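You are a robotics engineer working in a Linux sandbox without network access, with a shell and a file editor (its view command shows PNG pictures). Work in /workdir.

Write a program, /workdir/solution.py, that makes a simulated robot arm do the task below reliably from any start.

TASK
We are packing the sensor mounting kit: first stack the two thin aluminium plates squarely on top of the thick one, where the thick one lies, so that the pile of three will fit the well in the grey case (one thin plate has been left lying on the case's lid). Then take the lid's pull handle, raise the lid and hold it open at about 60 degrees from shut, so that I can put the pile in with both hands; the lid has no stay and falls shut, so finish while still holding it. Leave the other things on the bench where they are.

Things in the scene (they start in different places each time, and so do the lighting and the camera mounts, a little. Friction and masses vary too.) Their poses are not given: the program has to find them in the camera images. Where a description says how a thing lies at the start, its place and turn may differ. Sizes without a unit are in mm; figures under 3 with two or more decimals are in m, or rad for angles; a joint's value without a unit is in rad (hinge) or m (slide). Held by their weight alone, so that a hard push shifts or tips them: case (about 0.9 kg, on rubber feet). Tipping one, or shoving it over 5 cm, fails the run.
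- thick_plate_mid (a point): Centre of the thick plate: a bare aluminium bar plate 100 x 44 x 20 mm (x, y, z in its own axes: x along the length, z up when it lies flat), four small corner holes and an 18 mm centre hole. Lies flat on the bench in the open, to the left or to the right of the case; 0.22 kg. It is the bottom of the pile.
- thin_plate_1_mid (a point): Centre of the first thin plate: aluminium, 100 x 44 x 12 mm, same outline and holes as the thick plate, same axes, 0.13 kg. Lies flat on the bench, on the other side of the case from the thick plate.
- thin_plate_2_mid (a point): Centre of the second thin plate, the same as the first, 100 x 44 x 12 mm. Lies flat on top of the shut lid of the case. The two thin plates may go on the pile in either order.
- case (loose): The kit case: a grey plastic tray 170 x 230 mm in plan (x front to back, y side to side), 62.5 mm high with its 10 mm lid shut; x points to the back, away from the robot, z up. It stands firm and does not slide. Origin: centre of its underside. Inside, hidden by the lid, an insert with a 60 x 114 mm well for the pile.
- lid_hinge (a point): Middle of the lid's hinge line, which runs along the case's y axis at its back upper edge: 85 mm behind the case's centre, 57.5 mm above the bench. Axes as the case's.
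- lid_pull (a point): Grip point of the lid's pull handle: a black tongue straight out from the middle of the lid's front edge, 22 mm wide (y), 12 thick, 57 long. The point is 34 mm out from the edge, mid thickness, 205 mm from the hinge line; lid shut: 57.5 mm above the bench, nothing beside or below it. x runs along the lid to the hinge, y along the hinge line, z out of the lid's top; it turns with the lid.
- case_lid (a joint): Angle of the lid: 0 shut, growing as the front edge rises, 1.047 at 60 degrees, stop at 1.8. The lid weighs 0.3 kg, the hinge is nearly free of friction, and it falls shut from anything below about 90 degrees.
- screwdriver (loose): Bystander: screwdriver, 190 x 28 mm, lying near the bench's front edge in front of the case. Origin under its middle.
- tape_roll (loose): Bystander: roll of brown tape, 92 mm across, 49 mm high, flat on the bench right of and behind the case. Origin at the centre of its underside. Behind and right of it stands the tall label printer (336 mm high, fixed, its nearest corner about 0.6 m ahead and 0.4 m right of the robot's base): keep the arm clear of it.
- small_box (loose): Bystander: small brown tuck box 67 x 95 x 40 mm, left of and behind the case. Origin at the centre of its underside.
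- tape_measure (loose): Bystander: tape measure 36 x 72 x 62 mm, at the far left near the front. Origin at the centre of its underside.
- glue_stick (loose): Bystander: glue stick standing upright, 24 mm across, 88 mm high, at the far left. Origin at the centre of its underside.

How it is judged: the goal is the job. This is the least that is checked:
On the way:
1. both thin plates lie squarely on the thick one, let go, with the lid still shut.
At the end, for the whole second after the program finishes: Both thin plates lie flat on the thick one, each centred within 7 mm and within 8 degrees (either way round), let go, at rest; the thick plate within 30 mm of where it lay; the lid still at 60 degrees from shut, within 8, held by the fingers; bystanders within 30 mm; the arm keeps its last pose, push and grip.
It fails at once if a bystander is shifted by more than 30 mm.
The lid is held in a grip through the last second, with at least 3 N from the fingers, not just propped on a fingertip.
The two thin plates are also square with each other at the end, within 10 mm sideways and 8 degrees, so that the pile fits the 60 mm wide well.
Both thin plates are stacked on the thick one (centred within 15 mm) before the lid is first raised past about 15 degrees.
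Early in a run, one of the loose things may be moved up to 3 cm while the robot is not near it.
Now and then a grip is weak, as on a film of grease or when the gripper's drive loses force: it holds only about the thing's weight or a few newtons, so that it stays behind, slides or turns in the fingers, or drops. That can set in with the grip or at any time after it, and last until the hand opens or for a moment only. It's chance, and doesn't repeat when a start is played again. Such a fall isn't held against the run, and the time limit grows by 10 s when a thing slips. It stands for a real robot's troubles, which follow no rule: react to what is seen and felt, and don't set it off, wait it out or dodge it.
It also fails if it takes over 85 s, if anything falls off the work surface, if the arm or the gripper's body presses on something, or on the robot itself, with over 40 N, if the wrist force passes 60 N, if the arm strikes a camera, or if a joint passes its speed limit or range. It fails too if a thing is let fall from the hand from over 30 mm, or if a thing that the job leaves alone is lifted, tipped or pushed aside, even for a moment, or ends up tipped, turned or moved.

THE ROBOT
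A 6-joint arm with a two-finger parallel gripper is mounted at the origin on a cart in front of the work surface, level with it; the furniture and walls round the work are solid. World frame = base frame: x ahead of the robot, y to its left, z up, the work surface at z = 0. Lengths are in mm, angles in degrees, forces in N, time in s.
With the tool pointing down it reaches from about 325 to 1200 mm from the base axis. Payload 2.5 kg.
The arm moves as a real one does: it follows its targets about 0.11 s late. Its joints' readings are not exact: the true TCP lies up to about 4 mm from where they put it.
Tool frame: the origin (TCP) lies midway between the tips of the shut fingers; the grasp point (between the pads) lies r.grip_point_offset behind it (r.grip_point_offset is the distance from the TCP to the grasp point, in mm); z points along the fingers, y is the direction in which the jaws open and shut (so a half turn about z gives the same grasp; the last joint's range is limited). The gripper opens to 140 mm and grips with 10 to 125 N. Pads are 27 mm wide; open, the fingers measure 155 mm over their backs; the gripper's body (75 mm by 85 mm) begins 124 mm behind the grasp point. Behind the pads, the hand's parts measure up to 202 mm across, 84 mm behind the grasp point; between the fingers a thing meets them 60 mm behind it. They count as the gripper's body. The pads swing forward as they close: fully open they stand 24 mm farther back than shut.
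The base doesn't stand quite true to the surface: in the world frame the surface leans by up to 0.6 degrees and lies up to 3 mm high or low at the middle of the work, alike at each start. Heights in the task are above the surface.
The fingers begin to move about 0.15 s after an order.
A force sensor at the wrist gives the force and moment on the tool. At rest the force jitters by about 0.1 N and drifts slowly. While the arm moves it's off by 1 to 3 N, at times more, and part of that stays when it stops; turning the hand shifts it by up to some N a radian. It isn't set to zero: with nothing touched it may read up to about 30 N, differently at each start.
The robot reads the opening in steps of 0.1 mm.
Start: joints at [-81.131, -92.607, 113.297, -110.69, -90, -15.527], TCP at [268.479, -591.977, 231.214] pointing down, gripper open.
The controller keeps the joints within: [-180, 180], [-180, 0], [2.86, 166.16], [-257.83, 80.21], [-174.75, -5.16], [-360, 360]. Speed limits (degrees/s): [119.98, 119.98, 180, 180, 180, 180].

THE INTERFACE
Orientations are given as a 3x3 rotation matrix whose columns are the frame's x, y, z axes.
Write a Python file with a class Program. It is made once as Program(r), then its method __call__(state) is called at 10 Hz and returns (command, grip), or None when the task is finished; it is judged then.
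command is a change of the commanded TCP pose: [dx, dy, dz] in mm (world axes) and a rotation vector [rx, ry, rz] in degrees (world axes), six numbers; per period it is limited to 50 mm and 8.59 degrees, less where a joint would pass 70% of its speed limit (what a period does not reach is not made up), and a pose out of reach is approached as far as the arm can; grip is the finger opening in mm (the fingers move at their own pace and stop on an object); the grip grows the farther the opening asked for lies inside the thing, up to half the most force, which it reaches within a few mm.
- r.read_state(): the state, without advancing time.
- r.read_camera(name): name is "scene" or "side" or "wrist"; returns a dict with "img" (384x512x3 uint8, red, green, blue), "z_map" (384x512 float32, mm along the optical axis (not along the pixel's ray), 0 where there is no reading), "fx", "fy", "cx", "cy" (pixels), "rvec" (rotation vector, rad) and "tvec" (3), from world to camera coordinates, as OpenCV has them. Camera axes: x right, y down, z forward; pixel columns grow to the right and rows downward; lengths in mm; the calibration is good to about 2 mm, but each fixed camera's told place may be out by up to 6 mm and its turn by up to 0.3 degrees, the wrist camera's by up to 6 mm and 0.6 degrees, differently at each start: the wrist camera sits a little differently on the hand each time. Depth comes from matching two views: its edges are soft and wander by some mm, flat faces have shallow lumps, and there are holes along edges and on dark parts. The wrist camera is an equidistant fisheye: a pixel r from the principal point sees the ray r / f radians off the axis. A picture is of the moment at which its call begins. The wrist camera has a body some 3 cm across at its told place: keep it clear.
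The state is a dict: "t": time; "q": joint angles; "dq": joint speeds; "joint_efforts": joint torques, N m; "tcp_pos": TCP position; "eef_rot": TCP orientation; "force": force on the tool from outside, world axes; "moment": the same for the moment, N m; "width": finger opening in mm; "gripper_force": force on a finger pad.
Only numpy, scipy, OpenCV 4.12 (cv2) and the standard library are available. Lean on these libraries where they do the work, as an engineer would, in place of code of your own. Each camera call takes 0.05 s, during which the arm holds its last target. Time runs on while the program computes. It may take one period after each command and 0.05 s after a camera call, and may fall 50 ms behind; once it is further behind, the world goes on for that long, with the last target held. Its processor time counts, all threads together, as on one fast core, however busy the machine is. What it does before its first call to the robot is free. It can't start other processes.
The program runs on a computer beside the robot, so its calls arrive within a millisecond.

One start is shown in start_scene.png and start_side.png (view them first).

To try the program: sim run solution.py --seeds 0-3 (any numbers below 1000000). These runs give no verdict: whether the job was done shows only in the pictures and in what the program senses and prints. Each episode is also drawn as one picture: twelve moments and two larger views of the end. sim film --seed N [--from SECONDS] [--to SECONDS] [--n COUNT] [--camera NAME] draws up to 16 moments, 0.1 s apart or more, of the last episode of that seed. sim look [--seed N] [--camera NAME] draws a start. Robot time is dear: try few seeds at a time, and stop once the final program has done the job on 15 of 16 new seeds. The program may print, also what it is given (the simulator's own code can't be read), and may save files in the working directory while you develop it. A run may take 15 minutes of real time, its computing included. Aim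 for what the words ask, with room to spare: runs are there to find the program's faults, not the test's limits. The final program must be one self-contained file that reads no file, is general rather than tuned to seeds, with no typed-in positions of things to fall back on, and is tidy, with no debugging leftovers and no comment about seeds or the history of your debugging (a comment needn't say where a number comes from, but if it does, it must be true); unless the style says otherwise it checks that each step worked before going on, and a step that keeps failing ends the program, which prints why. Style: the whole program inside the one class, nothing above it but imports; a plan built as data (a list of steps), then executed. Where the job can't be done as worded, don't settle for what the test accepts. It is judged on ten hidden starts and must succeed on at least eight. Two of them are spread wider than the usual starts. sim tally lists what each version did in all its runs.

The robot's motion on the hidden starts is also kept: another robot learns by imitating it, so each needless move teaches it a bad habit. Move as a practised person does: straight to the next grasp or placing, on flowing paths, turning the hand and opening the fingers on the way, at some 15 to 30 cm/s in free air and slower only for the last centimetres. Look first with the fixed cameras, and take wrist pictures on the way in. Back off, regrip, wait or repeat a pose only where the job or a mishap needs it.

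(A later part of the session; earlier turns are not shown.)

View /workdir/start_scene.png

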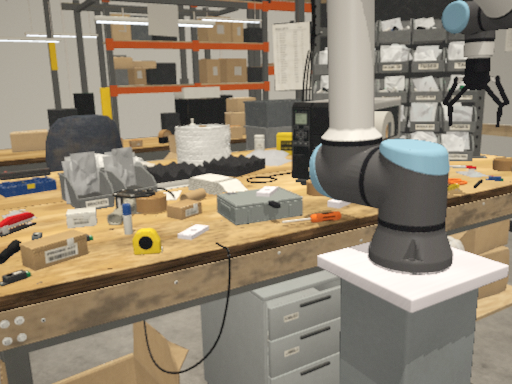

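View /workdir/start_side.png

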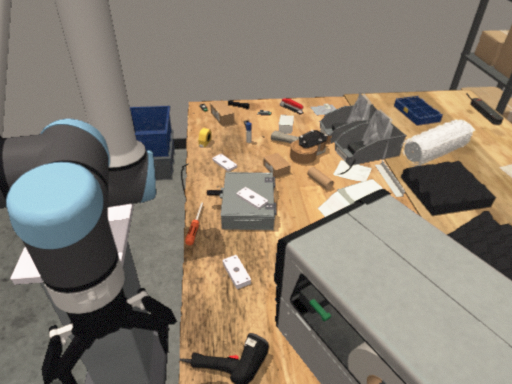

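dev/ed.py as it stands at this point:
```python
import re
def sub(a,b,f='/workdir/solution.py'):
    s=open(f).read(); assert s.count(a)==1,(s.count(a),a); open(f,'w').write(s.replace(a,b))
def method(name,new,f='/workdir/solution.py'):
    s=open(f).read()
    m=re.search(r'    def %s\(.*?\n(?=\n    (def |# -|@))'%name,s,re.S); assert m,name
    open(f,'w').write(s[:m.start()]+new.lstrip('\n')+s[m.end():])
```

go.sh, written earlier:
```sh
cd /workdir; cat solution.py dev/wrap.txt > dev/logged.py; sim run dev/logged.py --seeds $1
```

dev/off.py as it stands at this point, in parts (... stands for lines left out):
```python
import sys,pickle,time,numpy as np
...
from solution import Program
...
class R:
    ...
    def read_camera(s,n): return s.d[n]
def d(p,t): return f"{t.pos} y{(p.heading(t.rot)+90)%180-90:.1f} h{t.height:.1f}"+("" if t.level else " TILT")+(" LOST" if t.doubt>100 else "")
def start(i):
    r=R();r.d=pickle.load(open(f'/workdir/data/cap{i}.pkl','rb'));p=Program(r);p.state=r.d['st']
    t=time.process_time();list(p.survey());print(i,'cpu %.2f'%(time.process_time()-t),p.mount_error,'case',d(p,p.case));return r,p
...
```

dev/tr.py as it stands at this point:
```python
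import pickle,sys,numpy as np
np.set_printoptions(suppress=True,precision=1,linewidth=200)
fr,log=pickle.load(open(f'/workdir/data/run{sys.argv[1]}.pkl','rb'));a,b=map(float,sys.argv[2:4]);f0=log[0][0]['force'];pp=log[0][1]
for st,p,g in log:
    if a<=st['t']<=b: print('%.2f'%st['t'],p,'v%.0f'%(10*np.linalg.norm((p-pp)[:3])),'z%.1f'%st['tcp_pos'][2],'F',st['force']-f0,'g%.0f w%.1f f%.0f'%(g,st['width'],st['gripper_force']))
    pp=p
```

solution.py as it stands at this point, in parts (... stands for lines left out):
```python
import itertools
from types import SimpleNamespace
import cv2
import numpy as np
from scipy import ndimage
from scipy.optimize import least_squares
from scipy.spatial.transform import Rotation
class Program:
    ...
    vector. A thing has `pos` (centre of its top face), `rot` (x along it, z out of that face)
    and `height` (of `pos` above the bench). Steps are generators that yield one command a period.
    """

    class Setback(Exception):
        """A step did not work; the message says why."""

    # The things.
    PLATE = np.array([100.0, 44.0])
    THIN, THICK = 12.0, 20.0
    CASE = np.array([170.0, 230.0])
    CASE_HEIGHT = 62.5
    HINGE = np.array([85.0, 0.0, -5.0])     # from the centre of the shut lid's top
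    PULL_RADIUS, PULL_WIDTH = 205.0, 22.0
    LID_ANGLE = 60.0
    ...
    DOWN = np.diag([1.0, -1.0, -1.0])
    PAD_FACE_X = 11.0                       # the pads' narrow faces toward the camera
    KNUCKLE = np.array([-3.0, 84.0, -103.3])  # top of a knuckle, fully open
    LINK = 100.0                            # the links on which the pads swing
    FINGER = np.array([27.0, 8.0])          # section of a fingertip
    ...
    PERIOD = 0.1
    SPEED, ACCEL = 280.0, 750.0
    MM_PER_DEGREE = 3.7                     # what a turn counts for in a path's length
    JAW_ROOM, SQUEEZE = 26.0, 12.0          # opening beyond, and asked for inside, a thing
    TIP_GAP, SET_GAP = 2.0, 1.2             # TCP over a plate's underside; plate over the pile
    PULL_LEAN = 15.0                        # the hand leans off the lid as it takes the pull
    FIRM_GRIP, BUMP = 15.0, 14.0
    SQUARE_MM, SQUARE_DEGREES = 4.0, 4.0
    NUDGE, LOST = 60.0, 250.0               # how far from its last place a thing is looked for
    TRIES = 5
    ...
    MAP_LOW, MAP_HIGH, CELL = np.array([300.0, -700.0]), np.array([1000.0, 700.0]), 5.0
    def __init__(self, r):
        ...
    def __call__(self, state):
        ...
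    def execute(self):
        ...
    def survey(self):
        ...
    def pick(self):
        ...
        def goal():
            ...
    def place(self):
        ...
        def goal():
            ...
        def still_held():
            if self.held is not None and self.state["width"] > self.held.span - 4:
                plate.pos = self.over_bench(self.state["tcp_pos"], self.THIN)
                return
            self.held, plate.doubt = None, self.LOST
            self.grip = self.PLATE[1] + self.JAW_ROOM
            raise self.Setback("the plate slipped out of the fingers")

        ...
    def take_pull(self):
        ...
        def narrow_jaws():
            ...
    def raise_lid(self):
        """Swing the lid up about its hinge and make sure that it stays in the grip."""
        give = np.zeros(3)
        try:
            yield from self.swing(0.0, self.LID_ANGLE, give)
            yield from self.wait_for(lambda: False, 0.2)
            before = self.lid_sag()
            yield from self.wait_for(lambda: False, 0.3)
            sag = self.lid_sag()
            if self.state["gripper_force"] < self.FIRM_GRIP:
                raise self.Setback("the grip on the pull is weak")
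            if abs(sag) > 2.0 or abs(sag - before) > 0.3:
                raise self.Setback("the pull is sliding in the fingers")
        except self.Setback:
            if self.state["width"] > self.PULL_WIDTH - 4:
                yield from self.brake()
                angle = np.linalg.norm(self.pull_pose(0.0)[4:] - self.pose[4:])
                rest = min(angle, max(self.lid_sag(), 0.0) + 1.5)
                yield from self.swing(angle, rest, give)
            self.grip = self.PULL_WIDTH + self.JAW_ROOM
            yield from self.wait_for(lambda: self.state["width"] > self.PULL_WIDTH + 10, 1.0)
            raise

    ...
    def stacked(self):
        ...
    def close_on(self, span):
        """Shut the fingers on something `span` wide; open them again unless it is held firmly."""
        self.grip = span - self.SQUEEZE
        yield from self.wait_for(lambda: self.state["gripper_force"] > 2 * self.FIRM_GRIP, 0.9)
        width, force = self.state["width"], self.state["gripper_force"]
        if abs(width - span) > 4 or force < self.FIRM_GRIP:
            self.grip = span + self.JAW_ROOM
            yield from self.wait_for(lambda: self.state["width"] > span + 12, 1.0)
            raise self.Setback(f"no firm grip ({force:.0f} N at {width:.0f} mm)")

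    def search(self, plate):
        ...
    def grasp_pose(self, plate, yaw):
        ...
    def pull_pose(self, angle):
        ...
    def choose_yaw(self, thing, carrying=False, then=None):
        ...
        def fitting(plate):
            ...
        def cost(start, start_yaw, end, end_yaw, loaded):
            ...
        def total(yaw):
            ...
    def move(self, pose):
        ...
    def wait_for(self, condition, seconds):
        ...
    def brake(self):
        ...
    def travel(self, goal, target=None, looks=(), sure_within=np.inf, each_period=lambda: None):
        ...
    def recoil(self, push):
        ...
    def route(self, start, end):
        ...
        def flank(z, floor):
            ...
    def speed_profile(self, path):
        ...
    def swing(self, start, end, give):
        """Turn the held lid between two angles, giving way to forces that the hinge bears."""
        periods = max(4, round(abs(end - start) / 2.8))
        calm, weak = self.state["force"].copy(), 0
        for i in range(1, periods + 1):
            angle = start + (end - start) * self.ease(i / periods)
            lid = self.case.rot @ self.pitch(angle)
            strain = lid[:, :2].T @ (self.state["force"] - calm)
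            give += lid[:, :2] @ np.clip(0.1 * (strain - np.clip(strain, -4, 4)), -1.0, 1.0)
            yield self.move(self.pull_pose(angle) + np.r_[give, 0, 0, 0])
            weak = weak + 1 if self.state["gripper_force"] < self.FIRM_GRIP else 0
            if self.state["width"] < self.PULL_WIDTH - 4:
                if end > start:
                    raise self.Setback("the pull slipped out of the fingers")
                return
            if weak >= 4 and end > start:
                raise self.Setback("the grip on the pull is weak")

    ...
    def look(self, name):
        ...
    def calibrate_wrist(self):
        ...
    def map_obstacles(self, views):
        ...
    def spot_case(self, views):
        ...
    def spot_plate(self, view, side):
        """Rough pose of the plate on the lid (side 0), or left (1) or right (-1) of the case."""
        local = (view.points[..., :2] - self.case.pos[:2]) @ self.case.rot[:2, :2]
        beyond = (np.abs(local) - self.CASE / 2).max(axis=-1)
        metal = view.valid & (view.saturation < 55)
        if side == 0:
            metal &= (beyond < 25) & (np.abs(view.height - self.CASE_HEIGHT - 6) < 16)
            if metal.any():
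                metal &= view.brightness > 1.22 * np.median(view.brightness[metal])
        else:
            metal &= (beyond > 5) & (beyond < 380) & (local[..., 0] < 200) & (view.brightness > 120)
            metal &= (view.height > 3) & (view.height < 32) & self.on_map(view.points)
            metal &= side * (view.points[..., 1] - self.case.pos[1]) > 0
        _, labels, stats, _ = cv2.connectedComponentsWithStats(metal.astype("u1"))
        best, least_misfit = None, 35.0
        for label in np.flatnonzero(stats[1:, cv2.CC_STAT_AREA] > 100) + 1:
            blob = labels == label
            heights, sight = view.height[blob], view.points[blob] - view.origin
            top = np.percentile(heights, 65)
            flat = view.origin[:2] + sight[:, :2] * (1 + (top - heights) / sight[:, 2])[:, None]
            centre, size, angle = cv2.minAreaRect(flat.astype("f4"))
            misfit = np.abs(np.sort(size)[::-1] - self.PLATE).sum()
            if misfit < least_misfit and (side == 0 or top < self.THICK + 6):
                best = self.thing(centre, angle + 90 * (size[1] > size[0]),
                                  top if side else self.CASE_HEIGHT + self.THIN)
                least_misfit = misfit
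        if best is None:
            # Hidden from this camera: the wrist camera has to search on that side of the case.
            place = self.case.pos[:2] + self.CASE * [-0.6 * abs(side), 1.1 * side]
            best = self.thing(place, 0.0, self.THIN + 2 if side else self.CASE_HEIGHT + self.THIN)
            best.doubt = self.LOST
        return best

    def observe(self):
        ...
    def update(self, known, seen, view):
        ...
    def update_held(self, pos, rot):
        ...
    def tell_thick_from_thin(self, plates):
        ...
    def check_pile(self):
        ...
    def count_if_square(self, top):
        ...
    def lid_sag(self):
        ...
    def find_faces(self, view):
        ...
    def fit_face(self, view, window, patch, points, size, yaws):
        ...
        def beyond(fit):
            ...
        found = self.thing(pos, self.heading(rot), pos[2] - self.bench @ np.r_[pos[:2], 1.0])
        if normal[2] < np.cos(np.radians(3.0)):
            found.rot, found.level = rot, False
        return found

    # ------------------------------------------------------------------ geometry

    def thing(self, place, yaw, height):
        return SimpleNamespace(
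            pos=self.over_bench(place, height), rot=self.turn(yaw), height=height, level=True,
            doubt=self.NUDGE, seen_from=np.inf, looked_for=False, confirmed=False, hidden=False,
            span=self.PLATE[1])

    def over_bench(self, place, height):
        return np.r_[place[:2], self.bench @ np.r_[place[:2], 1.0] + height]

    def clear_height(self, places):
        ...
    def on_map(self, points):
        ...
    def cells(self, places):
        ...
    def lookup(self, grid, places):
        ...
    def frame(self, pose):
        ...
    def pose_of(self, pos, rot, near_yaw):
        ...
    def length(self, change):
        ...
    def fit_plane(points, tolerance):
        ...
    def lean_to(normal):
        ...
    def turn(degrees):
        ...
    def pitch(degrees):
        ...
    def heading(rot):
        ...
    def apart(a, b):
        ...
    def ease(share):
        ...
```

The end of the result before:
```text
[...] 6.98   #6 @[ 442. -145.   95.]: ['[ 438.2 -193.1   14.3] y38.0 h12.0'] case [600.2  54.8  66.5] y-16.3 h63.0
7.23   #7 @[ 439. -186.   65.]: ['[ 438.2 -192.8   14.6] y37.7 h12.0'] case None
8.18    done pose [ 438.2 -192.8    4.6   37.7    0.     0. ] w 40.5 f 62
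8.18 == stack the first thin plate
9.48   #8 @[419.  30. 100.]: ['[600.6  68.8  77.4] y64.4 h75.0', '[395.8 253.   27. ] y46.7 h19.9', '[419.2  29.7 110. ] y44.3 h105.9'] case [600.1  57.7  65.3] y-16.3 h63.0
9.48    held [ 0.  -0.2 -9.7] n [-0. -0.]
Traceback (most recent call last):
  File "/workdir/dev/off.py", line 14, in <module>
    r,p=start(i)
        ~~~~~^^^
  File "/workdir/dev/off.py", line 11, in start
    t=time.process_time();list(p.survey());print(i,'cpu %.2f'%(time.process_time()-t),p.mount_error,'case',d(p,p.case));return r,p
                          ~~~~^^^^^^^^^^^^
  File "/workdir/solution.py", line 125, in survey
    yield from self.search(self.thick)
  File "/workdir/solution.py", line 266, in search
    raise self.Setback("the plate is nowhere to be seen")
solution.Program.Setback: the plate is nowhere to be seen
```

```bash
cd /workdir; python3 dev/tr.py 0 6.9 10; cat > dev/o2.py <<'E'
import sys,pickle,numpy as np,cv2
sys.path.insert(0,'/workdir')
src=open('/workdir/solution.py').read().replace("            if misfit < least_misfit","            print('   ',side,blob.sum(),np.round(centre),np.round(sorted(size)),round(float(top),1),round(misfit))\n            if misfit < least_misfit").replace("AREA] > 100","AREA] > 40")
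exec(src)
class R:
    grip_point_offset=18.8
    def read_camera(s,n): return s.d[n]
for i in range(8):
    r=R();r.d=pickle.load(open(f'/workdir/data/cap{i}.pkl','rb'));p=Program(r);p.state=r.d['st'];print(i);next(p.survey(),None)
E
python3 dev/o2.py
```

```text
6.98 [ 438.6 -188.    65.1   37.8    0.     0. ] v229 z94.7 F [-0.6 -1.6  1.8] g70 w69.9 f0
7.13 [ 438.2 -192.5   45.7   37.9    0.     0. ] v199 z80.0 F [-1.9 -0.2  2.9] g70 w69.9 f0
7.23 [ 438.2 -192.8   32.7   37.7    0.     0. ] v131 z64.9 F [-1.4 -0.7  0.3] g70 w69.9 f0
7.38 [ 438.2 -192.8   22.7   37.7    0.     0. ] v100 z44.5 F [-1.4 -1.   1. ] g70 w69.9 f0
7.48 [ 438.2 -192.8   15.6   37.7    0.     0. ] v71 z33.3 F [-1.3 -0.5 -0.3] g70 w69.9 f0
7.58 [ 438.2 -192.8   10.5   37.7    0.     0. ] v51 z23.4 F [-0.5 -0.9 -1. ] g70 w69.9 f0
7.68 [ 438.2 -192.8    6.8   37.7    0.     0. ] v37 z16.1 F [-2.2 -0.9 -0.1] g70 w69.9 f0
7.78 [ 438.2 -192.8    4.6   37.7    0.     0. ] v22 z10.9 F [-0.9 -0.4 -0.4] g70 w69.9 f0
7.88 [ 438.2 -192.8    4.6   37.7    0.     0. ] v0 z7.2 F [-1.1 -0.7  0.4] g32 w69.9 f0
7.98 [ 438.2 -192.8    4.6   37.7    0.     0. ] v0 z5.0 F [-1.6 -1.2 -0.3] g32 w69.9 f0
8.08 [ 438.2 -192.8    4.6   37.7    0.     0. ] v0 z4.6 F [-1.1 -0.9 -0. ] g32 w60.1 f0
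8.18 [ 438.2 -192.8   12.1   37.7    0.     0. ] v75 z5.1 F [-0.7 -0.3  7.7] g32 w40.5 f62
8.28 [ 438.2 -192.8   27.1   37.7    0.     0. ] v150 z6.1 F [-1.2 -0.7 -3.1] g32 w40.3 f62
8.38 [ 438.1 -191.9   49.5   37.7    0.     0. ] v225 z13.2 F [-1.9 -1.3 -2.3] g32 w40.3 f62
8.48 [ 437.4 -183.5   66.9   37.8    0.     0. ] v193 z27.9 F [-1.9 -1.6 -2.1] g32 w40.3 f62
8.58 [ 435.6 -163.    81.3   38.     0.     0. ] v251 z48.1 F [-0.9 -2.1 -2.2] g32 w40.3 f62
8.68 [ 433.4 -136.6   90.3   38.5    0.     0. ] v280 z66.0 F [-0.8 -4.  -2. ] g32 w40.3 f62
8.78 [ 431.  -109.2   95.4   39.1    0.     0. ] v280 z80.1 F [ 1.4 -2.1 -0.9] g32 w40.3 f62
8.88 [428.6 -81.5  98.4  39.8   0.    0. ] v280 z89.4 F [-1.5 -1.5 -1.7] g32 w40.3 f62
8.98 [426.2 -53.6  99.9  40.6   0.    0. ] v280 z94.9 F [-1.7 -1.8  0.1] g32 w40.3 f62
9.08 [423.7 -25.7 100.4  41.4   0.    0. ] v280 z98.0 F [-2.8 -2.4 -0.3] g32 w40.3 f62
9.18 [421.3   2.2 100.4  42.3   0.    0. ] v280 z99.6 F [-1.  -1.9 -1.4] g32 w40.3 f62
9.28 [418.9  30.1 100.4  43.2   0.    0. ] v280 z100.2 F [-0.8 -1.7 -1.8] g32 w40.3 f62
9.38 [416.5  58.  100.4  44.    0.    0. ] v280 z100.3 F [-1.5 -1.9 -0.6] g32 w40.3 f62
9.48 [416.5  58.  100.4  44.    0.    0. ] v0 z100.3 F [-2.1 -1.4 -0.4] g32 w40.3 f62
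0
    0 275 [601.  73.] [ 46. 106.] 74.4 8
    1 305 [397. 252.] [ 62. 120.] 16.9 38
    -1 473 [ 436. -175.] [ 53. 105.] 10.1 14
1
    0 229 [612.  18.] [48. 98.] 76.5 6
    1 208 [414. 342.] [ 55. 103.] 18.0 14
    -1 585 [ 456. -318.] [ 47. 108.] 10.9 11
2
    0 269 [565.  39.] [ 45. 102.] 74.1 3
    1 212 [537. 336.] [ 56. 103.] 11.6 15
    1 101 [814.  39.] [28. 97.] 14.2 19
    -1 622 [ 500. -274.] [ 56. 104.] 19.4 16
3
    0 340 [615. -69.] [ 47. 104.] 74.7 6
    1 247 [426. 259.] [ 54. 109.] 10.7 18
    -1 690 [ 471. -298.] [ 58. 100.] 19.9 14
4
    0 210 [594.  81.] [43. 99.] 74.5 2
    1 310 [397. 230.] [ 70. 103.] 16.2 29
    -1 633 [ 493. -321.] [ 53. 101.] 11.1 10
5
    0 255 [568.  52.] [ 45. 102.] 75.7 4
    1 285 [395. 233.] [ 63. 109.] 20.7 28
    -1 548 [ 494. -266.] [ 52. 102.] 11.8 9
6
    0 272 [612.  17.] [ 46. 101.] 72.3 3
    1 286 [539. 267.] [ 62. 121.] 17.3 39
    -1 469 [ 557. -221.] [ 51. 105.] 11.4 12
7
    0 226 [577. 113.] [ 46. 101.] 72.7 4
    1 75 [725. 481.] [50. 83.] 30.0 23
    1 200 [475. 367.] [ 61. 102.] 9.6 19
    -1 685 [ 490. -297.] [ 55. 110.] 19.8 21
```

```bash
cd /workdir; cat > dev/e2.py <<'E'
from ed import *
sub('''            misfit = np.abs(np.sort(size)[::-1] - self.PLATE).sum()
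''','''            flanks = 0.6 * top * abs(side)  # the bright side faces show too
            misfit = np.abs(np.sort(size)[::-1] - self.PLATE - flanks).sum()
''')
sub("(local[..., 0] < 200)","(local[..., 0] < 180)")
sub("AREA] > 100","AREA] > 120")
sub('''    # The things.
''','''    class Thing:
        """What is known of a plate or of the case."""

        def __init__(self, pos, rot, height, doubt):
            self.pos, self.rot, self.height = pos, rot, height
            self.level = True
            self.doubt = doubt              # how far from `pos` it may be
            self.seen_from = np.inf         # hand's distance from it at the best wrist picture
            self.looked_for = self.confirmed = self.hidden = False
            self.span = 44.0

    # The things.
''')
method('thing','''
    def thing(self, place, yaw, height):
        return self.Thing(self.over_bench(place, height), self.turn(yaw), height, self.NUDGE)
''')
sub("self.held.span - 4","self.held.span - 8")
sub("abs(width - span) > 4","not -8 < width - span < 4")
s=open('/workdir/solution.py').read().replace("self.PULL_WIDTH - 4","self.PULL_WIDTH - 8");open('/workdir/solution.py','w').write(s)
E
cd dev; python3 e2.py; cd ..; sh dev/go.sh 0; cat data/run1.txt;  python3 dev/tr.py 1 0 40
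```

```text
seed 0: ran (18.74 s, 0.09 s of it while the program computed)
  peaks (forces smoothed over 0.04 s; joint_speed as a share of its limit): {'wrist_N': 17.19, 'joint_speed': 0.52}
  printed:
    square True off [ 0.  -0.3] tw -0.4 h 32.1
    square True off [0.8 0.3] tw -0.3 h 44.1
    17.2 s: the plates are stacked and the lid is held open.
    log 1 sag -1.74 grip 62 lag 0.9
seed 0 drawn, picture: /workdir/pics/film_11_0.png
1 run
0.00 == survey the bench
0.00 err [-1.8  2.2 -2.2] case [602.5  57.5  62.5] y-16.0 h62.5 thick [397.  251.7  20.9] y47.2 h20.0 loose ['[ 435.3 -174.4    9.6] y36.6 h12.0', '[600.5  75.3  74.6] y62.8 h74.5']
0.00    done pose [ 268.5 -592.   231.2  -65.6    0.     0. ] w 140.0 f 0
0.00 == pick up the first thin plate
1.74   #3 @[ 389. -292.  108.]: [] case None
2.09   #4 @[ 419. -216.   96.]: [] case None
2.34   #5 @[ 433. -181.   67.]: ['[ 440.8 -174.6   14.8] y37.9 h12.0'] case None
3.39    done pose [ 440.8 -174.6    4.8 -142.1    0.     0. ] w 40.5 f 62
3.39 == stack the first thin plate
4.59   #6 @[421.  20. 100.]: ['[420.8  19.1 109.9] y43.3 h105.8'] case None
4.59    held [ 0.8 -0.4 -9.6] n [0. 0.]
4.84   #7 @[416.  76. 101.]: ['[415.3  75.6 110.8] y46.1 h106.4', '[400.7 254.9  25.2] y46.2 h20.0'] case [603.6  60.   67.3] y-16.4 h62.3
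4.84    held [ 0.8 -0.3 -9.6] n [0. 0.]
5.09   #8 @[412. 134. 101.]: ['[412.2 133.3 110.2] y46.5 h105.3'] case [602.7  61.8  68. ] y-15.5 h63.0
5.09    held [ 0.5 -0.4 -9.5] n [ 0. -0.]
5.24   #9 @[410. 166.  98.]: ['[409.8 165.4 107.5] y46.6 h102.4', '[401.3 255.1  25.7] y45.6 h20.1'] case None
5.24    held [ 0.6 -0.4 -9.5] n [0. 0.]
5.59   #10 @[404. 237.  77.]: ['[403.6 236.2  86.2] y46.4 h80.5'] case None
5.59    held [ 0.6 -0.3 -9.6] n [-0. -0.]
6.44    done pose [ 401.7  255.5   29.5 -134.4    0.     0. ] w 50.3 f 0
6.44 == pick up the second thin plate
6.74   #11 @[402. 255.  53.]: ['[401.3 254.8  38.1] y46.0 h32.1'] case None
6.74 square True off [ 0.  -0.3] tw -0.4 h 32.1
7.29   #12 @[477. 188. 114.]: ['[402.6 254.3  37.3] y45.2 h32.1'] case [604.4  60.6  67.6] y-16.3 h63.0
7.64   #13 @[539. 131. 113.]: ['[608.   75.6  79.2] y62.8 h74.9', '[402.3 253.9  36.9] y45.7 h32.0'] case [604.7  59.6  67.2] y-16.2 h63.0
7.89   #14 @[581.  97. 110.]: ['[605.6  71.   78.9] y63.3 h74.9'] case None
8.94    done pose [ 605.6   71.    68.9 -116.7    0.     0. ] w 40.5 f 61
8.94 == stack the second thin plate
9.54   #15 @[572. 101. 108.]: ['[571.9 100.2 117.4] y62.1 h113.3', '[402.  253.4  36.6] y45.8 h32.0'] case [604.7  60.   67. ] y-16.0 h63.0
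9.54    held [ 1.3 -0.2 -9.4] n [ 0. -0.]
9.79   #16 @[531. 139. 110.]: ['[530.6 137.2 119.9] y57.9 h115.4', '[402.  253.9  36.9] y45.7 h32.0'] case [604.3  60.5  67.3] y-16.1 h63.0
9.79    held [ 1.7 -0.3 -9.4] n [0. 0.]
10.04   #17 @[490. 177. 111.]: ['[402.  253.9  37.2] y45.9 h32.1', '[489.2 175.7 120.1] y52.2 h115.2'] case [604.4  60.7  67.5] y-16.3 h62.8
10.04    held [ 1.5 -0.1 -9.4] n [0. 0.]
10.19   #18 @[467. 198. 109.]: ['[401.8 254.1  37.4] y46.2 h32.1', '[466.1 196.5 118.2] y49.3 h113.0'] case [604.   60.9  67.7] y-16.2 h62.9
10.19    held [ 1.6 -0.5 -9.4] n [ 0. -0.]
10.54   #19 @[415. 245.  87.]: ['[414.4 243.6  96.8] y46.1 h91.1'] case [602.3  57.4  68. ] y-16.4 h62.8
10.54    held [ 1.4 -0.4 -9.4] n [-0.  0.]
11.39    done pose [ 402.7  255.5   41.5 -134.2    0.     0. ] w 50.3 f 0
11.39 == take the lid's pull
11.79   #20 @[406. 250.  77.]: ['[402.6 254.7  49.9] y46.1 h44.1'] case None
11.79 square True off [0.8 0.3] tw -0.3 h 44.1
12.44   #21 @[432. 203.  99.]: [] case [601.   58.3  66.9] y-16.5 h63.0
13.29   #22 @[463. 141.  99.]: [] case None
13.64   #23 @[486. 100.  90.]: [] case None
14.59    done pose [490.6  91.1  41.4 -16.5  -4.3 -14.4] w 19.6 f 63
14.59 == raise the lid and hold it
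16.89 sag -1.76
17.24 sag -1.74
17.24    done pose [573.3  66.4 223.3 -16.5  12.8  43.1] w 19.6 f 62
0.00 [ 271.  -585.6  228.2  -65.7    0.     0. ] v0 z231.2 F [0. 0. 0.] g70 w140.0 f0
0.34 [ 276.1 -572.8  222.3  -66.2    0.     0. ] v150 z230.7 F [-0.7 -0.4  0.8] g70 w140.0 f0
0.44 [ 283.8 -553.6  213.3  -67.9    0.     0. ] v225 z227.7 F [-0.3 -1.5  0.7] g70 w130.1 f0
0.54 [ 293.3 -529.8  202.2  -71.4    0.     0. ] v280 z221.9 F [-1.  -1.  -1.6] g70 w105.2 f0
0.64 [ 302.9 -505.9  191.   -76.1    0.     0. ] v280 z213.1 F [-0.8  0.9  0.5] g70 w80.2 f0
0.74 [ 312.4 -482.1  179.9  -81.9    0.     0. ] v280 z202.4 F [-2.7 -1.2 -0. ] g70 w70.1 f0
0.84 [ 321.9 -458.2  168.8  -88.4    0.     0. ] v280 z191.3 F [-0.2 -1.   0.2] g70 w69.9 f0
0.94 [ 331.4 -434.3  157.6  -95.5    0.     0. ] v280 z180.2 F [-0.7 -1.6 -1.4] g70 w69.9 f0
1.04 [ 341.  -410.5  146.5 -102.9    0.     0. ] v280 z169.1 F [0.9 0.8 0.8] g70 w69.9 f0
1.14 [ 350.5 -386.6  135.4 -110.4    0.     0. ] v280 z157.9 F [0.8 0.8 0.3] g70 w69.9 f0
1.24 [ 360.  -362.8  124.2 -117.6    0.     0. ] v280 z146.8 F [-0.6  0.8 -0.3] g70 w69.9 f0
1.34 [ 369.3 -339.7  113.6 -124.2    0.     0. ] v271 z135.6 F [-0.4  0.5 -2.2] g70 w69.9 f0
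1.44 [ 378.3 -317.2  109.8 -129.7    0.     0. ] v245 z124.6 F [ 0.9 -2.2 -0.4] g70 w69.9 f0
1.54 [ 388.6 -291.2  108.7 -135.1    0.     0. ] v280 z115.0 F [ 0.   1.1 -1.1] g70 w69.9 f0
1.64 [ 399.  -265.3  106.1 -139.3    0.     0. ] v280 z110.4 F [ 1.2 -0.9  1.9] g70 w69.9 f0
1.74 [ 409.2 -239.7  103.9 -142.1    0.     0. ] v277 z108.5 F [ 1.1 -0.4  0.3] g70 w69.9 f0
1.89 [ 419.2 -214.7   97.1 -143.4    0.     0. ] v277 z105.9 F [ 1.5 -2.7  0.5] g70 w69.9 f0
1.99 [ 428.3 -191.9   84.5 -143.4    0.     0. ] v276 z103.2 F [ 1.  -0.7  0.9] g70 w69.9 f0
2.09 [ 433.6 -178.5   66.7 -143.4    0.     0. ] v229 z96.2 F [ 1.  -0.6  0.8] g70 w69.9 f0
2.24 [ 435.1 -174.9   52.3 -143.4    0.     0. ] v150 z82.0 F [ 1.  -2.1  2. ] g70 w69.9 f0
2.34 [ 438.6 -174.6   43.3 -142.6    0.     0. ] v96 z67.5 F [ 1.6  1.  -0.2] g70 w69.9 f0
2.49 [ 439.9 -174.6   28.9 -142.3    0.     0. ] v144 z51.5 F [-0.3 -0.7 -0.2] g70 w69.9 f0
2.59 [ 440.8 -174.6   20.5 -142.1    0.     0. ] v85 z42.5 F [ 0.3 -1.1  1. ] g70 w69.9 f0
2.69 [ 440.8 -174.6   14.  -142.1    0.     0. ] v65 z30.2 F [ 0.3 -0.8 -0.9] g70 w69.9 f0
2.79 [ 440.8 -174.6    9.4 -142.1    0.     0. ] v46 z21.1 F [ 1.2 -0.6 -1.1] g70 w69.9 f0
2.89 [ 440.8 -174.6    6.1 -142.1    0.     0. ] v33 z14.5 F [ 0.8 -1.6  0. ] g70 w69.9 f0
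2.99 [ 440.8 -174.6    4.8 -142.1    0.     0. ] v13 z9.7 F [ 0.7 -1.5 -0.2] g70 w69.9 f0
3.09 [ 440.8 -174.6    4.8 -142.1    0.     0. ] v0 z6.6 F [ 1.  -0.1 -0.2] g32 w69.9 f0
3.19 [ 440.8 -174.6    4.8 -142.1    0.     0. ] v0 z5.1 F [ 0.9 -1.2 -0.2] g32 w69.9 f0
3.29 [ 440.8 -174.6    4.8 -142.1    0.     0. ] v0 z4.8 F [ 0.8 -1.  -0.2] g32 w60.1 f0
3.39 [ 440.8 -174.6   12.3 -142.1    0.     0. ] v75 z5.3 F [ 1.3 -0.5  7.6] g32 w40.5 f62
3.49 [ 440.8 -174.6   27.3 -142.1    0.     0. ] v150 z6.2 F [ 0.6 -0.2 -3.3] g32 w40.3 f62
3.59 [ 440.7 -173.7   49.8 -142.1    0.     0. ] v225 z13.4 F [ 0.3 -0.4 -3.2] g32 w40.3 f62
3.69 [ 439.8 -165.2   67.1 -142.     0.     0. ] v194 z28.1 F [ 0.6 -1.8 -2.8] g32 w40.3 f62
3.79 [ 437.7 -144.5   81.5 -141.7    0.     0. ] v253 z48.3 F [ 1.1 -3.  -0.8] g32 w40.3 f62
3.89 [ 435.  -118.1   90.3 -141.2    0.     0. ] v280 z66.2 F [ 1.6 -2.9 -2.2] g32 w40.3 f62
3.99 [ 432.1  -90.7   95.5 -140.6    0.     0. ] v280 z80.3 F [ 0.7 -0.9  0.1] g32 w40.3 f62
4.09 [ 429.3  -63.1   98.4 -139.8    0.     0. ] v280 z89.5 F [ 1.2 -2.2 -0.5] g32 w40.3 f62
4.19 [ 426.5  -35.2   99.9 -138.9    0.     0. ] v280 z94.9 F [ 2.1 -2.7 -0.9] g32 w40.3 f62
4.29 [ 423.6   -7.4  100.4 -138.     0.     0. ] v280 z98.0 F [ 0.4 -0.8 -1.2] g32 w40.3 f62
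4.39 [ 420.7   20.5  100.4 -137.     0.     0. ] v280 z99.6 F [-0.4  0.4 -1.8] g32 w40.3 f62
4.49 [ 417.9   48.3  100.4 -136.1    0.     0. ] v280 z100.2 F [ 1.1  0.2 -2.3] g32 w40.3 f62
4.59 [ 415.4   76.5  101.4 -135.2    0.     0. ] v284 z100.3 F [ 1.6 -1.  -2.9] g32 w40.3 f62
4.74 [ 412.7  104.6  101.9 -134.4    0.     0. ] v282 z100.5 F [ 1.3 -4.  -1.2] g32 w40.3 f62
4.84 [ 412.1  134.4  100.9 -134.3    0.     0. ] v298 z101.2 F [ 0.7 -1.9 -1.7] g32 w40.3 f62
4.99 [ 410.1  162.9   98.6 -134.     0.     0. ] v287 z101.5 F [ 2.2 -3.2 -1.3] g32 w40.3 f62
5.09 [ 407.7  190.7   94.7 -133.9    0.     0. ] v282 z100.7 F [ 0.2 -1.1 -3.1] g32 w40.3 f62
5.24 [ 405.3  217.8   87.6 -134.2    0.     0. ] v281 z98.0 F [ 1.6 -4.4 -0.8] g32 w40.3 f62
5.39 [ 403.3  239.5   76.6 -134.3    0.     0. ] v244 z93.6 F [ 0.3 -1.9 -1.8] g32 w40.3 f62
5.49 [ 402.2  250.8   64.5 -134.4    0.     0. ] v166 z87.0 F [ 0.3 -1.4  0.3] g32 w40.3 f62
5.59 [ 401.8  254.8   53.3 -134.4    0.     0. ] v119 z76.7 F [-0.4  1.5 -0.4] g32 w40.3 f62
5.74 [ 401.7  255.4   44.6 -134.4    0.     0. ] v87 z63.1 F [ 1.2 -1.1  0.3] g32 w40.3 f62
5.84 [ 401.7  255.5   38.3 -134.4    0.     0. ] v63 z53.8 F [ 1.2 -1.  -2.2] g32 w40.3 f62
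5.94 [ 401.7  255.5   33.8 -134.4    0.     0. ] v45 z45.1 F [ 1.5 -0.6 -1.6] g32 w40.3 f62
6.04 [ 401.7  255.5   30.6 -134.4    0.     0. ] v32 z38.7 F [ 1.2 -0.8 -1.6] g32 w40.3 f62
6.14 [ 401.7  255.5   29.5 -134.4    0.     0. ] v11 z34.0 F [ 0.4 -0.6 -1.6] g32 w40.3 f62
6.24 [ 401.7  255.5   29.5 -134.4    0.     0. ] v0 z30.9 F [ 0.4 -0.9 -1.9] g70 w40.3 f62
6.34 [ 401.7  255.5   29.5 -134.4    0.     0. ] v0 z29.6 F [ 0.7 -0.7 -1.7] g70 w40.3 f62
6.44 [ 401.7  255.5   37.  -134.4    0.     0. ] v75 z29.4 F [ 0.7 -0.6  0. ] g70 w50.3 f0
6.54 [ 402.   255.3   51.9 -134.4    0.     0. ] v150 z30.7 F [ 0.2 -1.3 -1. ] g70 w69.7 f0
6.64 [ 406.3  251.4   73.5 -134.     0.     0. ] v223 z38.1 F [ 1.  -1.1 -1.2] g70 w69.9 f0
6.74 [ 418.1  240.7   91.6 -132.8    0.     0. ] v241 z52.7 F [ 0.1 -0.6 -0.8] g70 w69.9 f0
6.89 [ 436.6  223.9  104.  -130.8    0.     0. ] v279 z75.4 F [-0.6 -0.   0. ] g70 w69.9 f0
6.99 [ 456.7  205.6  110.6 -128.4    0.     0. ] v280 z90.2 F [ 0.1 -0.1  1.2] g70 w69.9 f0
7.09 [ 477.3  187.   113.9 -125.7    0.     0. ] v280 z102.7 F [-0.3  0.4  2. ] g70 w69.9 f0
7.19 [ 498.1  168.2  115.  -123.     0.     0. ] v280 z109.9 F [0.3 0.1 2.3] g70 w69.9 f0
7.29 [ 518.8  149.4  114.1 -120.6    0.     0. ] v280 z113.6 F [-0.3 -0.8 -0.3] g70 w69.9 f0
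7.44 [ 539.5  130.6  113.4 -118.6    0.     0. ] v280 z114.8 F [-1.8  2.6 -0.5] g70 w69.9 f0
7.54 [ 560.2  111.8  112.  -117.5    0.     0. ] v280 z114.2 F [ 0.7  0.8 -0.6] g70 w69.9 f0
7.64 [ 582.5   95.9  109.6 -117.2    0.     0. ] v274 z113.5 F [-0.1 -1.1 -0.5] g70 w69.9 f0
7.79 [ 598.3   83.3  105.6 -117.2    0.     0. ] v206 z111.7 F [-1.1  1.3  0.5] g70 w69.9 f0
7.89 [ 602.    76.5  102.4 -116.9    0.     0. ] v83 z109.5 F [2.  0.5 1.2] g70 w69.9 f0
8.04 [ 605.5   72.    92.6 -116.8    0.     0. ] v114 z105.4 F [ 0.8 -0.1 -0.1] g70 w69.9 f0
8.14 [ 605.6   71.    83.8 -116.7    0.     0. ] v89 z101.3 F [-0.1 -1.1  1. ] g70 w69.9 f0
8.24 [ 605.6   71.    77.6 -116.7    0.     0. ] v62 z93.0 F [ 1.3 -0.8  0.5] g70 w69.9 f0
8.34 [ 605.6   71.    73.2 -116.7    0.     0. ] v45 z84.5 F [ 0.3 -1.3  0.6] g70 w69.9 f0
8.44 [ 605.6   71.    70.  -116.7    0.     0. ] v32 z78.1 F [ 0.1 -0.9 -0.2] g70 w69.9 f0
8.54 [ 605.6   71.    68.9 -116.7    0.     0. ] v10 z73.5 F [ 0.8 -0.4 -0.3] g70 w69.9 f0
8.64 [ 605.6   71.    68.9 -116.7    0.     0. ] v0 z70.4 F [ 0.5 -1.2 -0.5] g32 w69.9 f0
8.74 [ 605.6   71.    68.9 -116.7    0.     0. ] v0 z69.1 F [ 0.8 -0.5 -0. ] g32 w69.9 f0
8.84 [ 605.6   71.    68.9 -116.7    0.     0. ] v0 z68.9 F [ 0.7 -0.4 -0.1] g32 w60.1 f0
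8.94 [ 605.6   71.    76.4 -116.7    0.     0. ] v75 z69.4 F [ 0.  -0.3  6.8] g32 w40.5 f61
9.04 [ 605.5   71.1   91.4 -116.7    0.     0. ] v150 z70.4 F [ 0.  -0.7 -2.6] g32 w40.3 f62
9.14 [ 602.4   73.9  100.8 -116.8    0.     0. ] v102 z77.4 F [ 1.1 -0.5 -2.5] g32 w40.3 f62
9.24 [ 590.5   84.7  105.8 -117.2    0.     0. ] v169 z90.0 F [ 1.4 -0.6 -1.5] g32 w40.3 f62
9.34 [ 572.4  101.1  108.2 -118.4    0.     0. ] v245 z99.8 F [ 2.8 -1.5 -1. ] g32 w40.3 f62
9.44 [ 551.6  119.8  109.6 -120.5    0.     0. ] v280 z105.2 F [ 1.7 -0.9  0.5] g32 w40.3 f62
9.54 [ 531.   138.6  110.6 -122.8    0.     0. ] v279 z108.0 F [ 1.9 -1.  -3.2] g32 w40.3 f62
9.69 [ 510.4  157.5  111.  -125.5    0.     0. ] v279 z109.6 F [ 3.2 -2.5 -1.5] g32 w40.3 f62
9.79 [ 489.9  176.9  111.  -128.6    0.     0. ] v283 z110.5 F [ 0.4 -0.2 -1.3] g32 w40.3 f62
9.94 [ 469.2  195.7  109.3 -131.2    0.     0. ] v280 z110.9 F [ 1.9 -1.1 -2.6] g32 w40.3 f62
10.04 [ 448.4  214.2  105.9 -133.1    0.     0. ] v280 z110.7 F [ 1.4  0.6 -2.2] g32 w40.3 f62
10.19 [ 428.3  232.7   98.9 -134.     0.     0. ] v282 z108.8 F [ 1.9 -0.4 -0.7] g32 w40.3 f62
10.34 [ 413.1  246.4   87.6 -134.2    0.     0. ] v233 z104.7 F [ 2.4 -2.9 -1.6] g32 w40.3 f62
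10.44 [ 405.7  253.1   75.1 -134.2    0.     0. ] v160 z98.1 F [-0.1  1.3 -0.7] g32 w40.3 f62
10.54 [ 403.2  255.1   64.3 -134.2    0.     0. ] v113 z87.4 F [ 1.1 -0.5 -0.7] g32 w40.3 f62
10.69 [ 402.8  255.4   55.9 -134.2    0.     0. ] v84 z73.8 F [ 1.7 -1.   0.3] g32 w40.3 f62
10.79 [ 402.8  255.5   49.8 -134.2    0.     0. ] v61 z64.7 F [-1.  -1.8 -1.2] g32 w40.3 f62
10.89 [ 402.7  255.5   45.5 -134.2    0.     0. ] v43 z56.3 F [ 1.1 -1.2 -1.9] g32 w40.3 f62
10.99 [ 402.7  255.5   42.3 -134.2    0.     0. ] v31 z50.1 F [ 0.7 -0.9 -2.1] g32 w40.3 f62
11.09 [ 402.7  255.5   41.5 -134.2    0.     0. ] v8 z45.6 F [ 0.8 -1.4 -2. ] g32 w40.3 f62
11.19 [ 402.7  255.5   41.5 -134.2    0.     0. ] v0 z42.7 F [ 0.2 -0.5 -2.3] g70 w40.3 f62
11.29 [ 402.7  255.5   41.5 -134.2    0.     0. ] v0 z41.6 F [ 0.4 -0.9 -1.9] g70 w40.3 f62
11.39 [ 402.7  255.5   49.  -134.2   -0.    -0. ] v75 z41.4 F [ 0.6 -0.8  0.1] g70 w50.3 f0
11.49 [ 403.   254.9   64.  -133.9   -0.    -0. ] v150 z42.8 F [ 0.5 -0.5 -2.2] g70 w69.7 f0
11.59 [ 405.7  250.2   77.8 -130.7   -0.1   -0.4] v148 z50.1 F [ 0.2 -0.3 -1.2] g70 w69.9 f0
11.69 [ 410.5  241.6   86.8 -124.5   -0.3   -1.2] v134 z63.4 F [ 0.3 -1.7  1.1] g70 w69.9 f0
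11.79 [ 415.6  232.4   92.  -117.    -0.6   -2.1] v118 z76.6 F [-0.1 -0.8  1. ] g70 w69.9 f0
11.94 [ 420.2  224.2   95.  -109.5   -0.9   -3. ] v99 z87.3 F [ 1.9 -0.4 -0.5] g48 w69.9 f0
12.04 [ 424.4  216.6   97.  -102.    -1.1   -3.9] v89 z91.6 F [ 0.3 -0.8 -0.5] g48 w69.9 f0
12.14 [428.4 209.5  98.3 -94.5  -1.4  -4.9] v83 z94.8 F [ 1.5 -0.7 -0.6] g48 w60.1 f0
12.24 [432.2 202.6  99.3 -87.   -1.7  -5.8] v80 z96.8 F [ 0.8  0.7 -0.3] g48 w48.1 f0
12.34 [436.  195.8 100.  -79.4  -1.9  -6.7] v78 z98.2 F [0.6 0.9 0.3] g48 w47.9 f0
12.44 [437.7 188.7  99.7 -72.3  -2.3  -7.6] v73 z99.2 F [-1.2  0.7  1. ] g48 w47.9 f0
12.59 [440.7 181.7  99.7 -64.9  -2.6  -8.5] v75 z99.9 F [0.1 1.3 0.1] g48 w47.9 f0
12.69 [444.  174.7  99.6 -57.5  -2.8  -9.4] v78 z99.8 F [-0.7 -0.4 -0.2] g48 w47.9 f0
12.79 [448.  167.5  99.6 -50.   -3.1 -10.3] v83 z99.7 F [-1.3  0.8 -0.2] g48 w47.9 f0
12.89 [452.3 159.8  99.6 -42.4  -3.4 -11.2] v88 z99.6 F [-1.  -0.3 -0.5] g48 w47.9 f0
12.99 [457.  151.3  99.4 -34.9  -3.6 -12.1] v97 z99.6 F [-0.5 -1.1 -0.1] g48 w47.9 f0
13.09 [462.5 141.4  99.1 -27.4  -3.9 -13.1] v114 z99.5 F [ 0.3  0.7 -0.3] g48 w47.9 f0
13.19 [468.6 130.5  98.5 -21.3  -4.1 -13.8] v125 z99.4 F [-0.7  0.9  0.5] g48 w47.9 f0
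13.29 [479.7 110.6  95.3 -16.7  -4.3 -14.4] v230 z99.0 F [-0.4  0.2 -1.5] g48 w47.9 f0
13.44 [486.8  97.8  90.9 -16.5  -4.3 -14.4] v153 z97.8 F [-2.5  3.   1.2] g48 w47.9 f0
13.54 [490.2  91.8  82.8 -16.5  -4.3 -14.4] v106 z95.1 F [-1.1  0.9 -0.5] g48 w47.9 f0
13.64 [490.6  91.1  67.8 -16.5  -4.3 -14.4] v151 z90.4 F [-1.2 -0.8 -0.2] g48 w47.9 f0
13.79 [490.6  91.1  58.7 -16.5  -4.3 -14.4] v91 z80.7 F [-1.3 -1.7  2.2] g48 w47.9 f0
13.89 [490.6  91.1  51.7 -16.5  -4.3 -14.4] v70 z69.0 F [-1.1 -0.6 -1. ] g48 w47.9 f0
13.99 [490.6  91.1  46.8 -16.5  -4.3 -14.4] v49 z59.3 F [-1.7  0.   0.7] g48 w47.9 f0
14.09 [490.6  91.1  43.3 -16.5  -4.3 -14.4] v35 z52.2 F [-1.6  0.2  0.3] g48 w47.9 f0
14.19 [490.6  91.1  41.4 -16.5  -4.3 -14.4] v19 z47.2 F [-1.  -0.2 -0.4] g48 w47.9 f0
14.29 [490.6  91.1  41.4 -16.5  -4.3 -14.4] v0 z43.6 F [-0.7  0.1 -0.2] g10 w47.9 f0
14.39 [490.6  91.1  41.4 -16.5  -4.3 -14.4] v0 z41.8 F [-0.8 -0.3 -0.4] g10 w47.9 f0
14.49 [490.6  91.1  41.4 -16.5  -4.3 -14.4] v0 z41.4 F [-0.7 -0.2 -0.2] g10 w38.1 f0
14.59 [490.5  91.1  42.8 -16.5  -4.2 -14. ] v14 z41.6 F [-7.9  1.1 10.4] g10 w19.6 f63
14.69 [490.7  91.   46.7 -16.5  -3.8 -12.9] v40 z41.8 F [ 0.5 -0.1 -1.4] g10 w19.6 f61
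14.79 [490.8  91.   53.  -16.5  -3.3 -11.2] v63 z43.2 F [ 0.3  0.1 -1.3] g10 w19.6 f61
14.89 [490.8  91.   61.3 -16.5  -2.6  -8.9] v83 z46.7 F [-4.7  0.5 -1.6] g10 w19.6 f61
14.99 [491.1  90.9  71.4 -16.5  -1.8  -6.1] v101 z52.6 F [-5.7  0.3 -0.7] g10 w19.6 f62
15.09 [492.1  90.6  83.  -16.5  -0.9  -3. ] v116 z60.8 F [-6.1  1.3 -0.1] g10 w19.6 f62
15.19 [494.1  90.   95.6 -16.5   0.2   0.5] v128 z70.8 F [-4.3  0.8  0.9] g10 w19.6 f62
15.29 [497.   89.2 109.1 -16.5   1.3   4.3] v138 z82.3 F [-5.8  1.1  0.2] g10 w19.6 f62
15.39 [501.1  87.9 122.9 -16.5   2.5   8.3] v144 z94.9 F [-4.9 -1.2  2.2] g10 w19.6 f62
15.49 [506.2  86.4 136.8 -16.5   3.7  12.3] v149 z108.4 F [-6.6  0.1  3.2] g10 w19.6 f62
15.59 [512.4  84.6 150.3 -16.5   4.9  16.4] v150 z122.2 F [-5.6 -0.7  3.5] g10 w19.6 f62
15.69 [519.5  82.5 163.2 -16.5   6.1  20.5] v149 z136.2 F [-5.8 -0.4  3.6] g10 w19.6 f62
15.79 [527.1  80.2 175.3 -16.5   7.3  24.5] v145 z149.8 F [-5.7  1.   5.9] g10 w19.6 f62
15.89 [535.1  77.8 186.2 -16.5   8.4  28.2] v138 z162.8 F [-6.3  0.4  6.8] g10 w19.6 f62
15.99 [543.2  75.4 195.9 -16.5   9.4  31.7] v128 z175.0 F [-8.1 -0.4  9.5] g10 w19.6 f62
16.09 [551.   73.1 204.2 -16.5  10.4  34.9] v116 z186.0 F [-6.5 -0.6 10.2] g10 w19.6 f62
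16.19 [558.2  71.  211.  -16.5  11.2  37.7] v101 z195.8 F [-6.6 -1.9 10.9] g10 w19.6 f62
16.29 [564.4  69.2 216.3 -16.5  11.9  40. ] v83 z204.2 F [-6.4 -3.3 12.7] g10 w19.6 f62
16.39 [569.1  67.7 220.1 -16.5  12.4  41.7] v63 z211.1 F [-8.2 -3.9 13.7] g10 w19.6 f62
16.49 [572.2  66.7 222.5 -16.5  12.7  42.8] v40 z216.5 F [-6.9 -2.5 14.3] g10 w19.6 f62
16.59 [573.3  66.4 223.3 -16.5  12.8  43.1] v14 z220.3 F [-7.3 -3.  14.7] g10 w19.6 f62
16.69 [573.3  66.4 223.3 -16.5  12.8  43.1] v0 z222.7 F [-7.4 -2.5 15.4] g10 w19.6 f62
16.79 [573.3  66.4 223.3 -16.5  12.8  43.1] v0 z223.7 F [-6.9 -3.1 15.6] g10 w19.6 f62
16.89 [573.3  66.4 223.3 -16.5  12.8  43.1] v0 z224.0 F [-7.1 -3.3 16. ] g10 w19.6 f62
17.04 [573.3  66.4 223.3 -16.5  12.8  43.1] v0 z224.1 F [-7.6 -3.4 16.3] g10 w19.6 f62
17.14 [573.3  66.4 223.3 -16.5  12.8  43.1] v0 z224.1 F [-7.4 -3.1 16.1] g10 w19.6 f62
17.24 [573.3  66.4 223.3 -16.5  12.8  43.1] v0 z224.1 F [-7.4 -3.2 16.1] g10 w19.6 f62
```

View /workdir/pics/film_11_0.png

```bash
cd /workdir; cat > dev/sh.py <<'E'
import pickle,sys,numpy as np,cv2
fr,log=pickle.load(open(f'/workdir/data/run{sys.argv[1]}.pkl','rb'))
ims=[]
for k in sys.argv[2:]:
    n,t,c=fr[int(k)];im=c['img'][...,::-1].copy();cv2.putText(im,f'#{k} {t:.1f}',(5,20),0,.6,(0,255,0),2);ims.append(im)
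while len(ims)%3: ims.append(ims[0]*0)
cv2.imwrite('/workdir/pics/a.png',np.vstack([np.hstack(ims[i:i+3]) for i in range(0,len(ims),3)]))
E
python3 dev/sh.py 1 4 8 14 21 22 23 -3 -2 -1
```

View /workdir/pics/a.png

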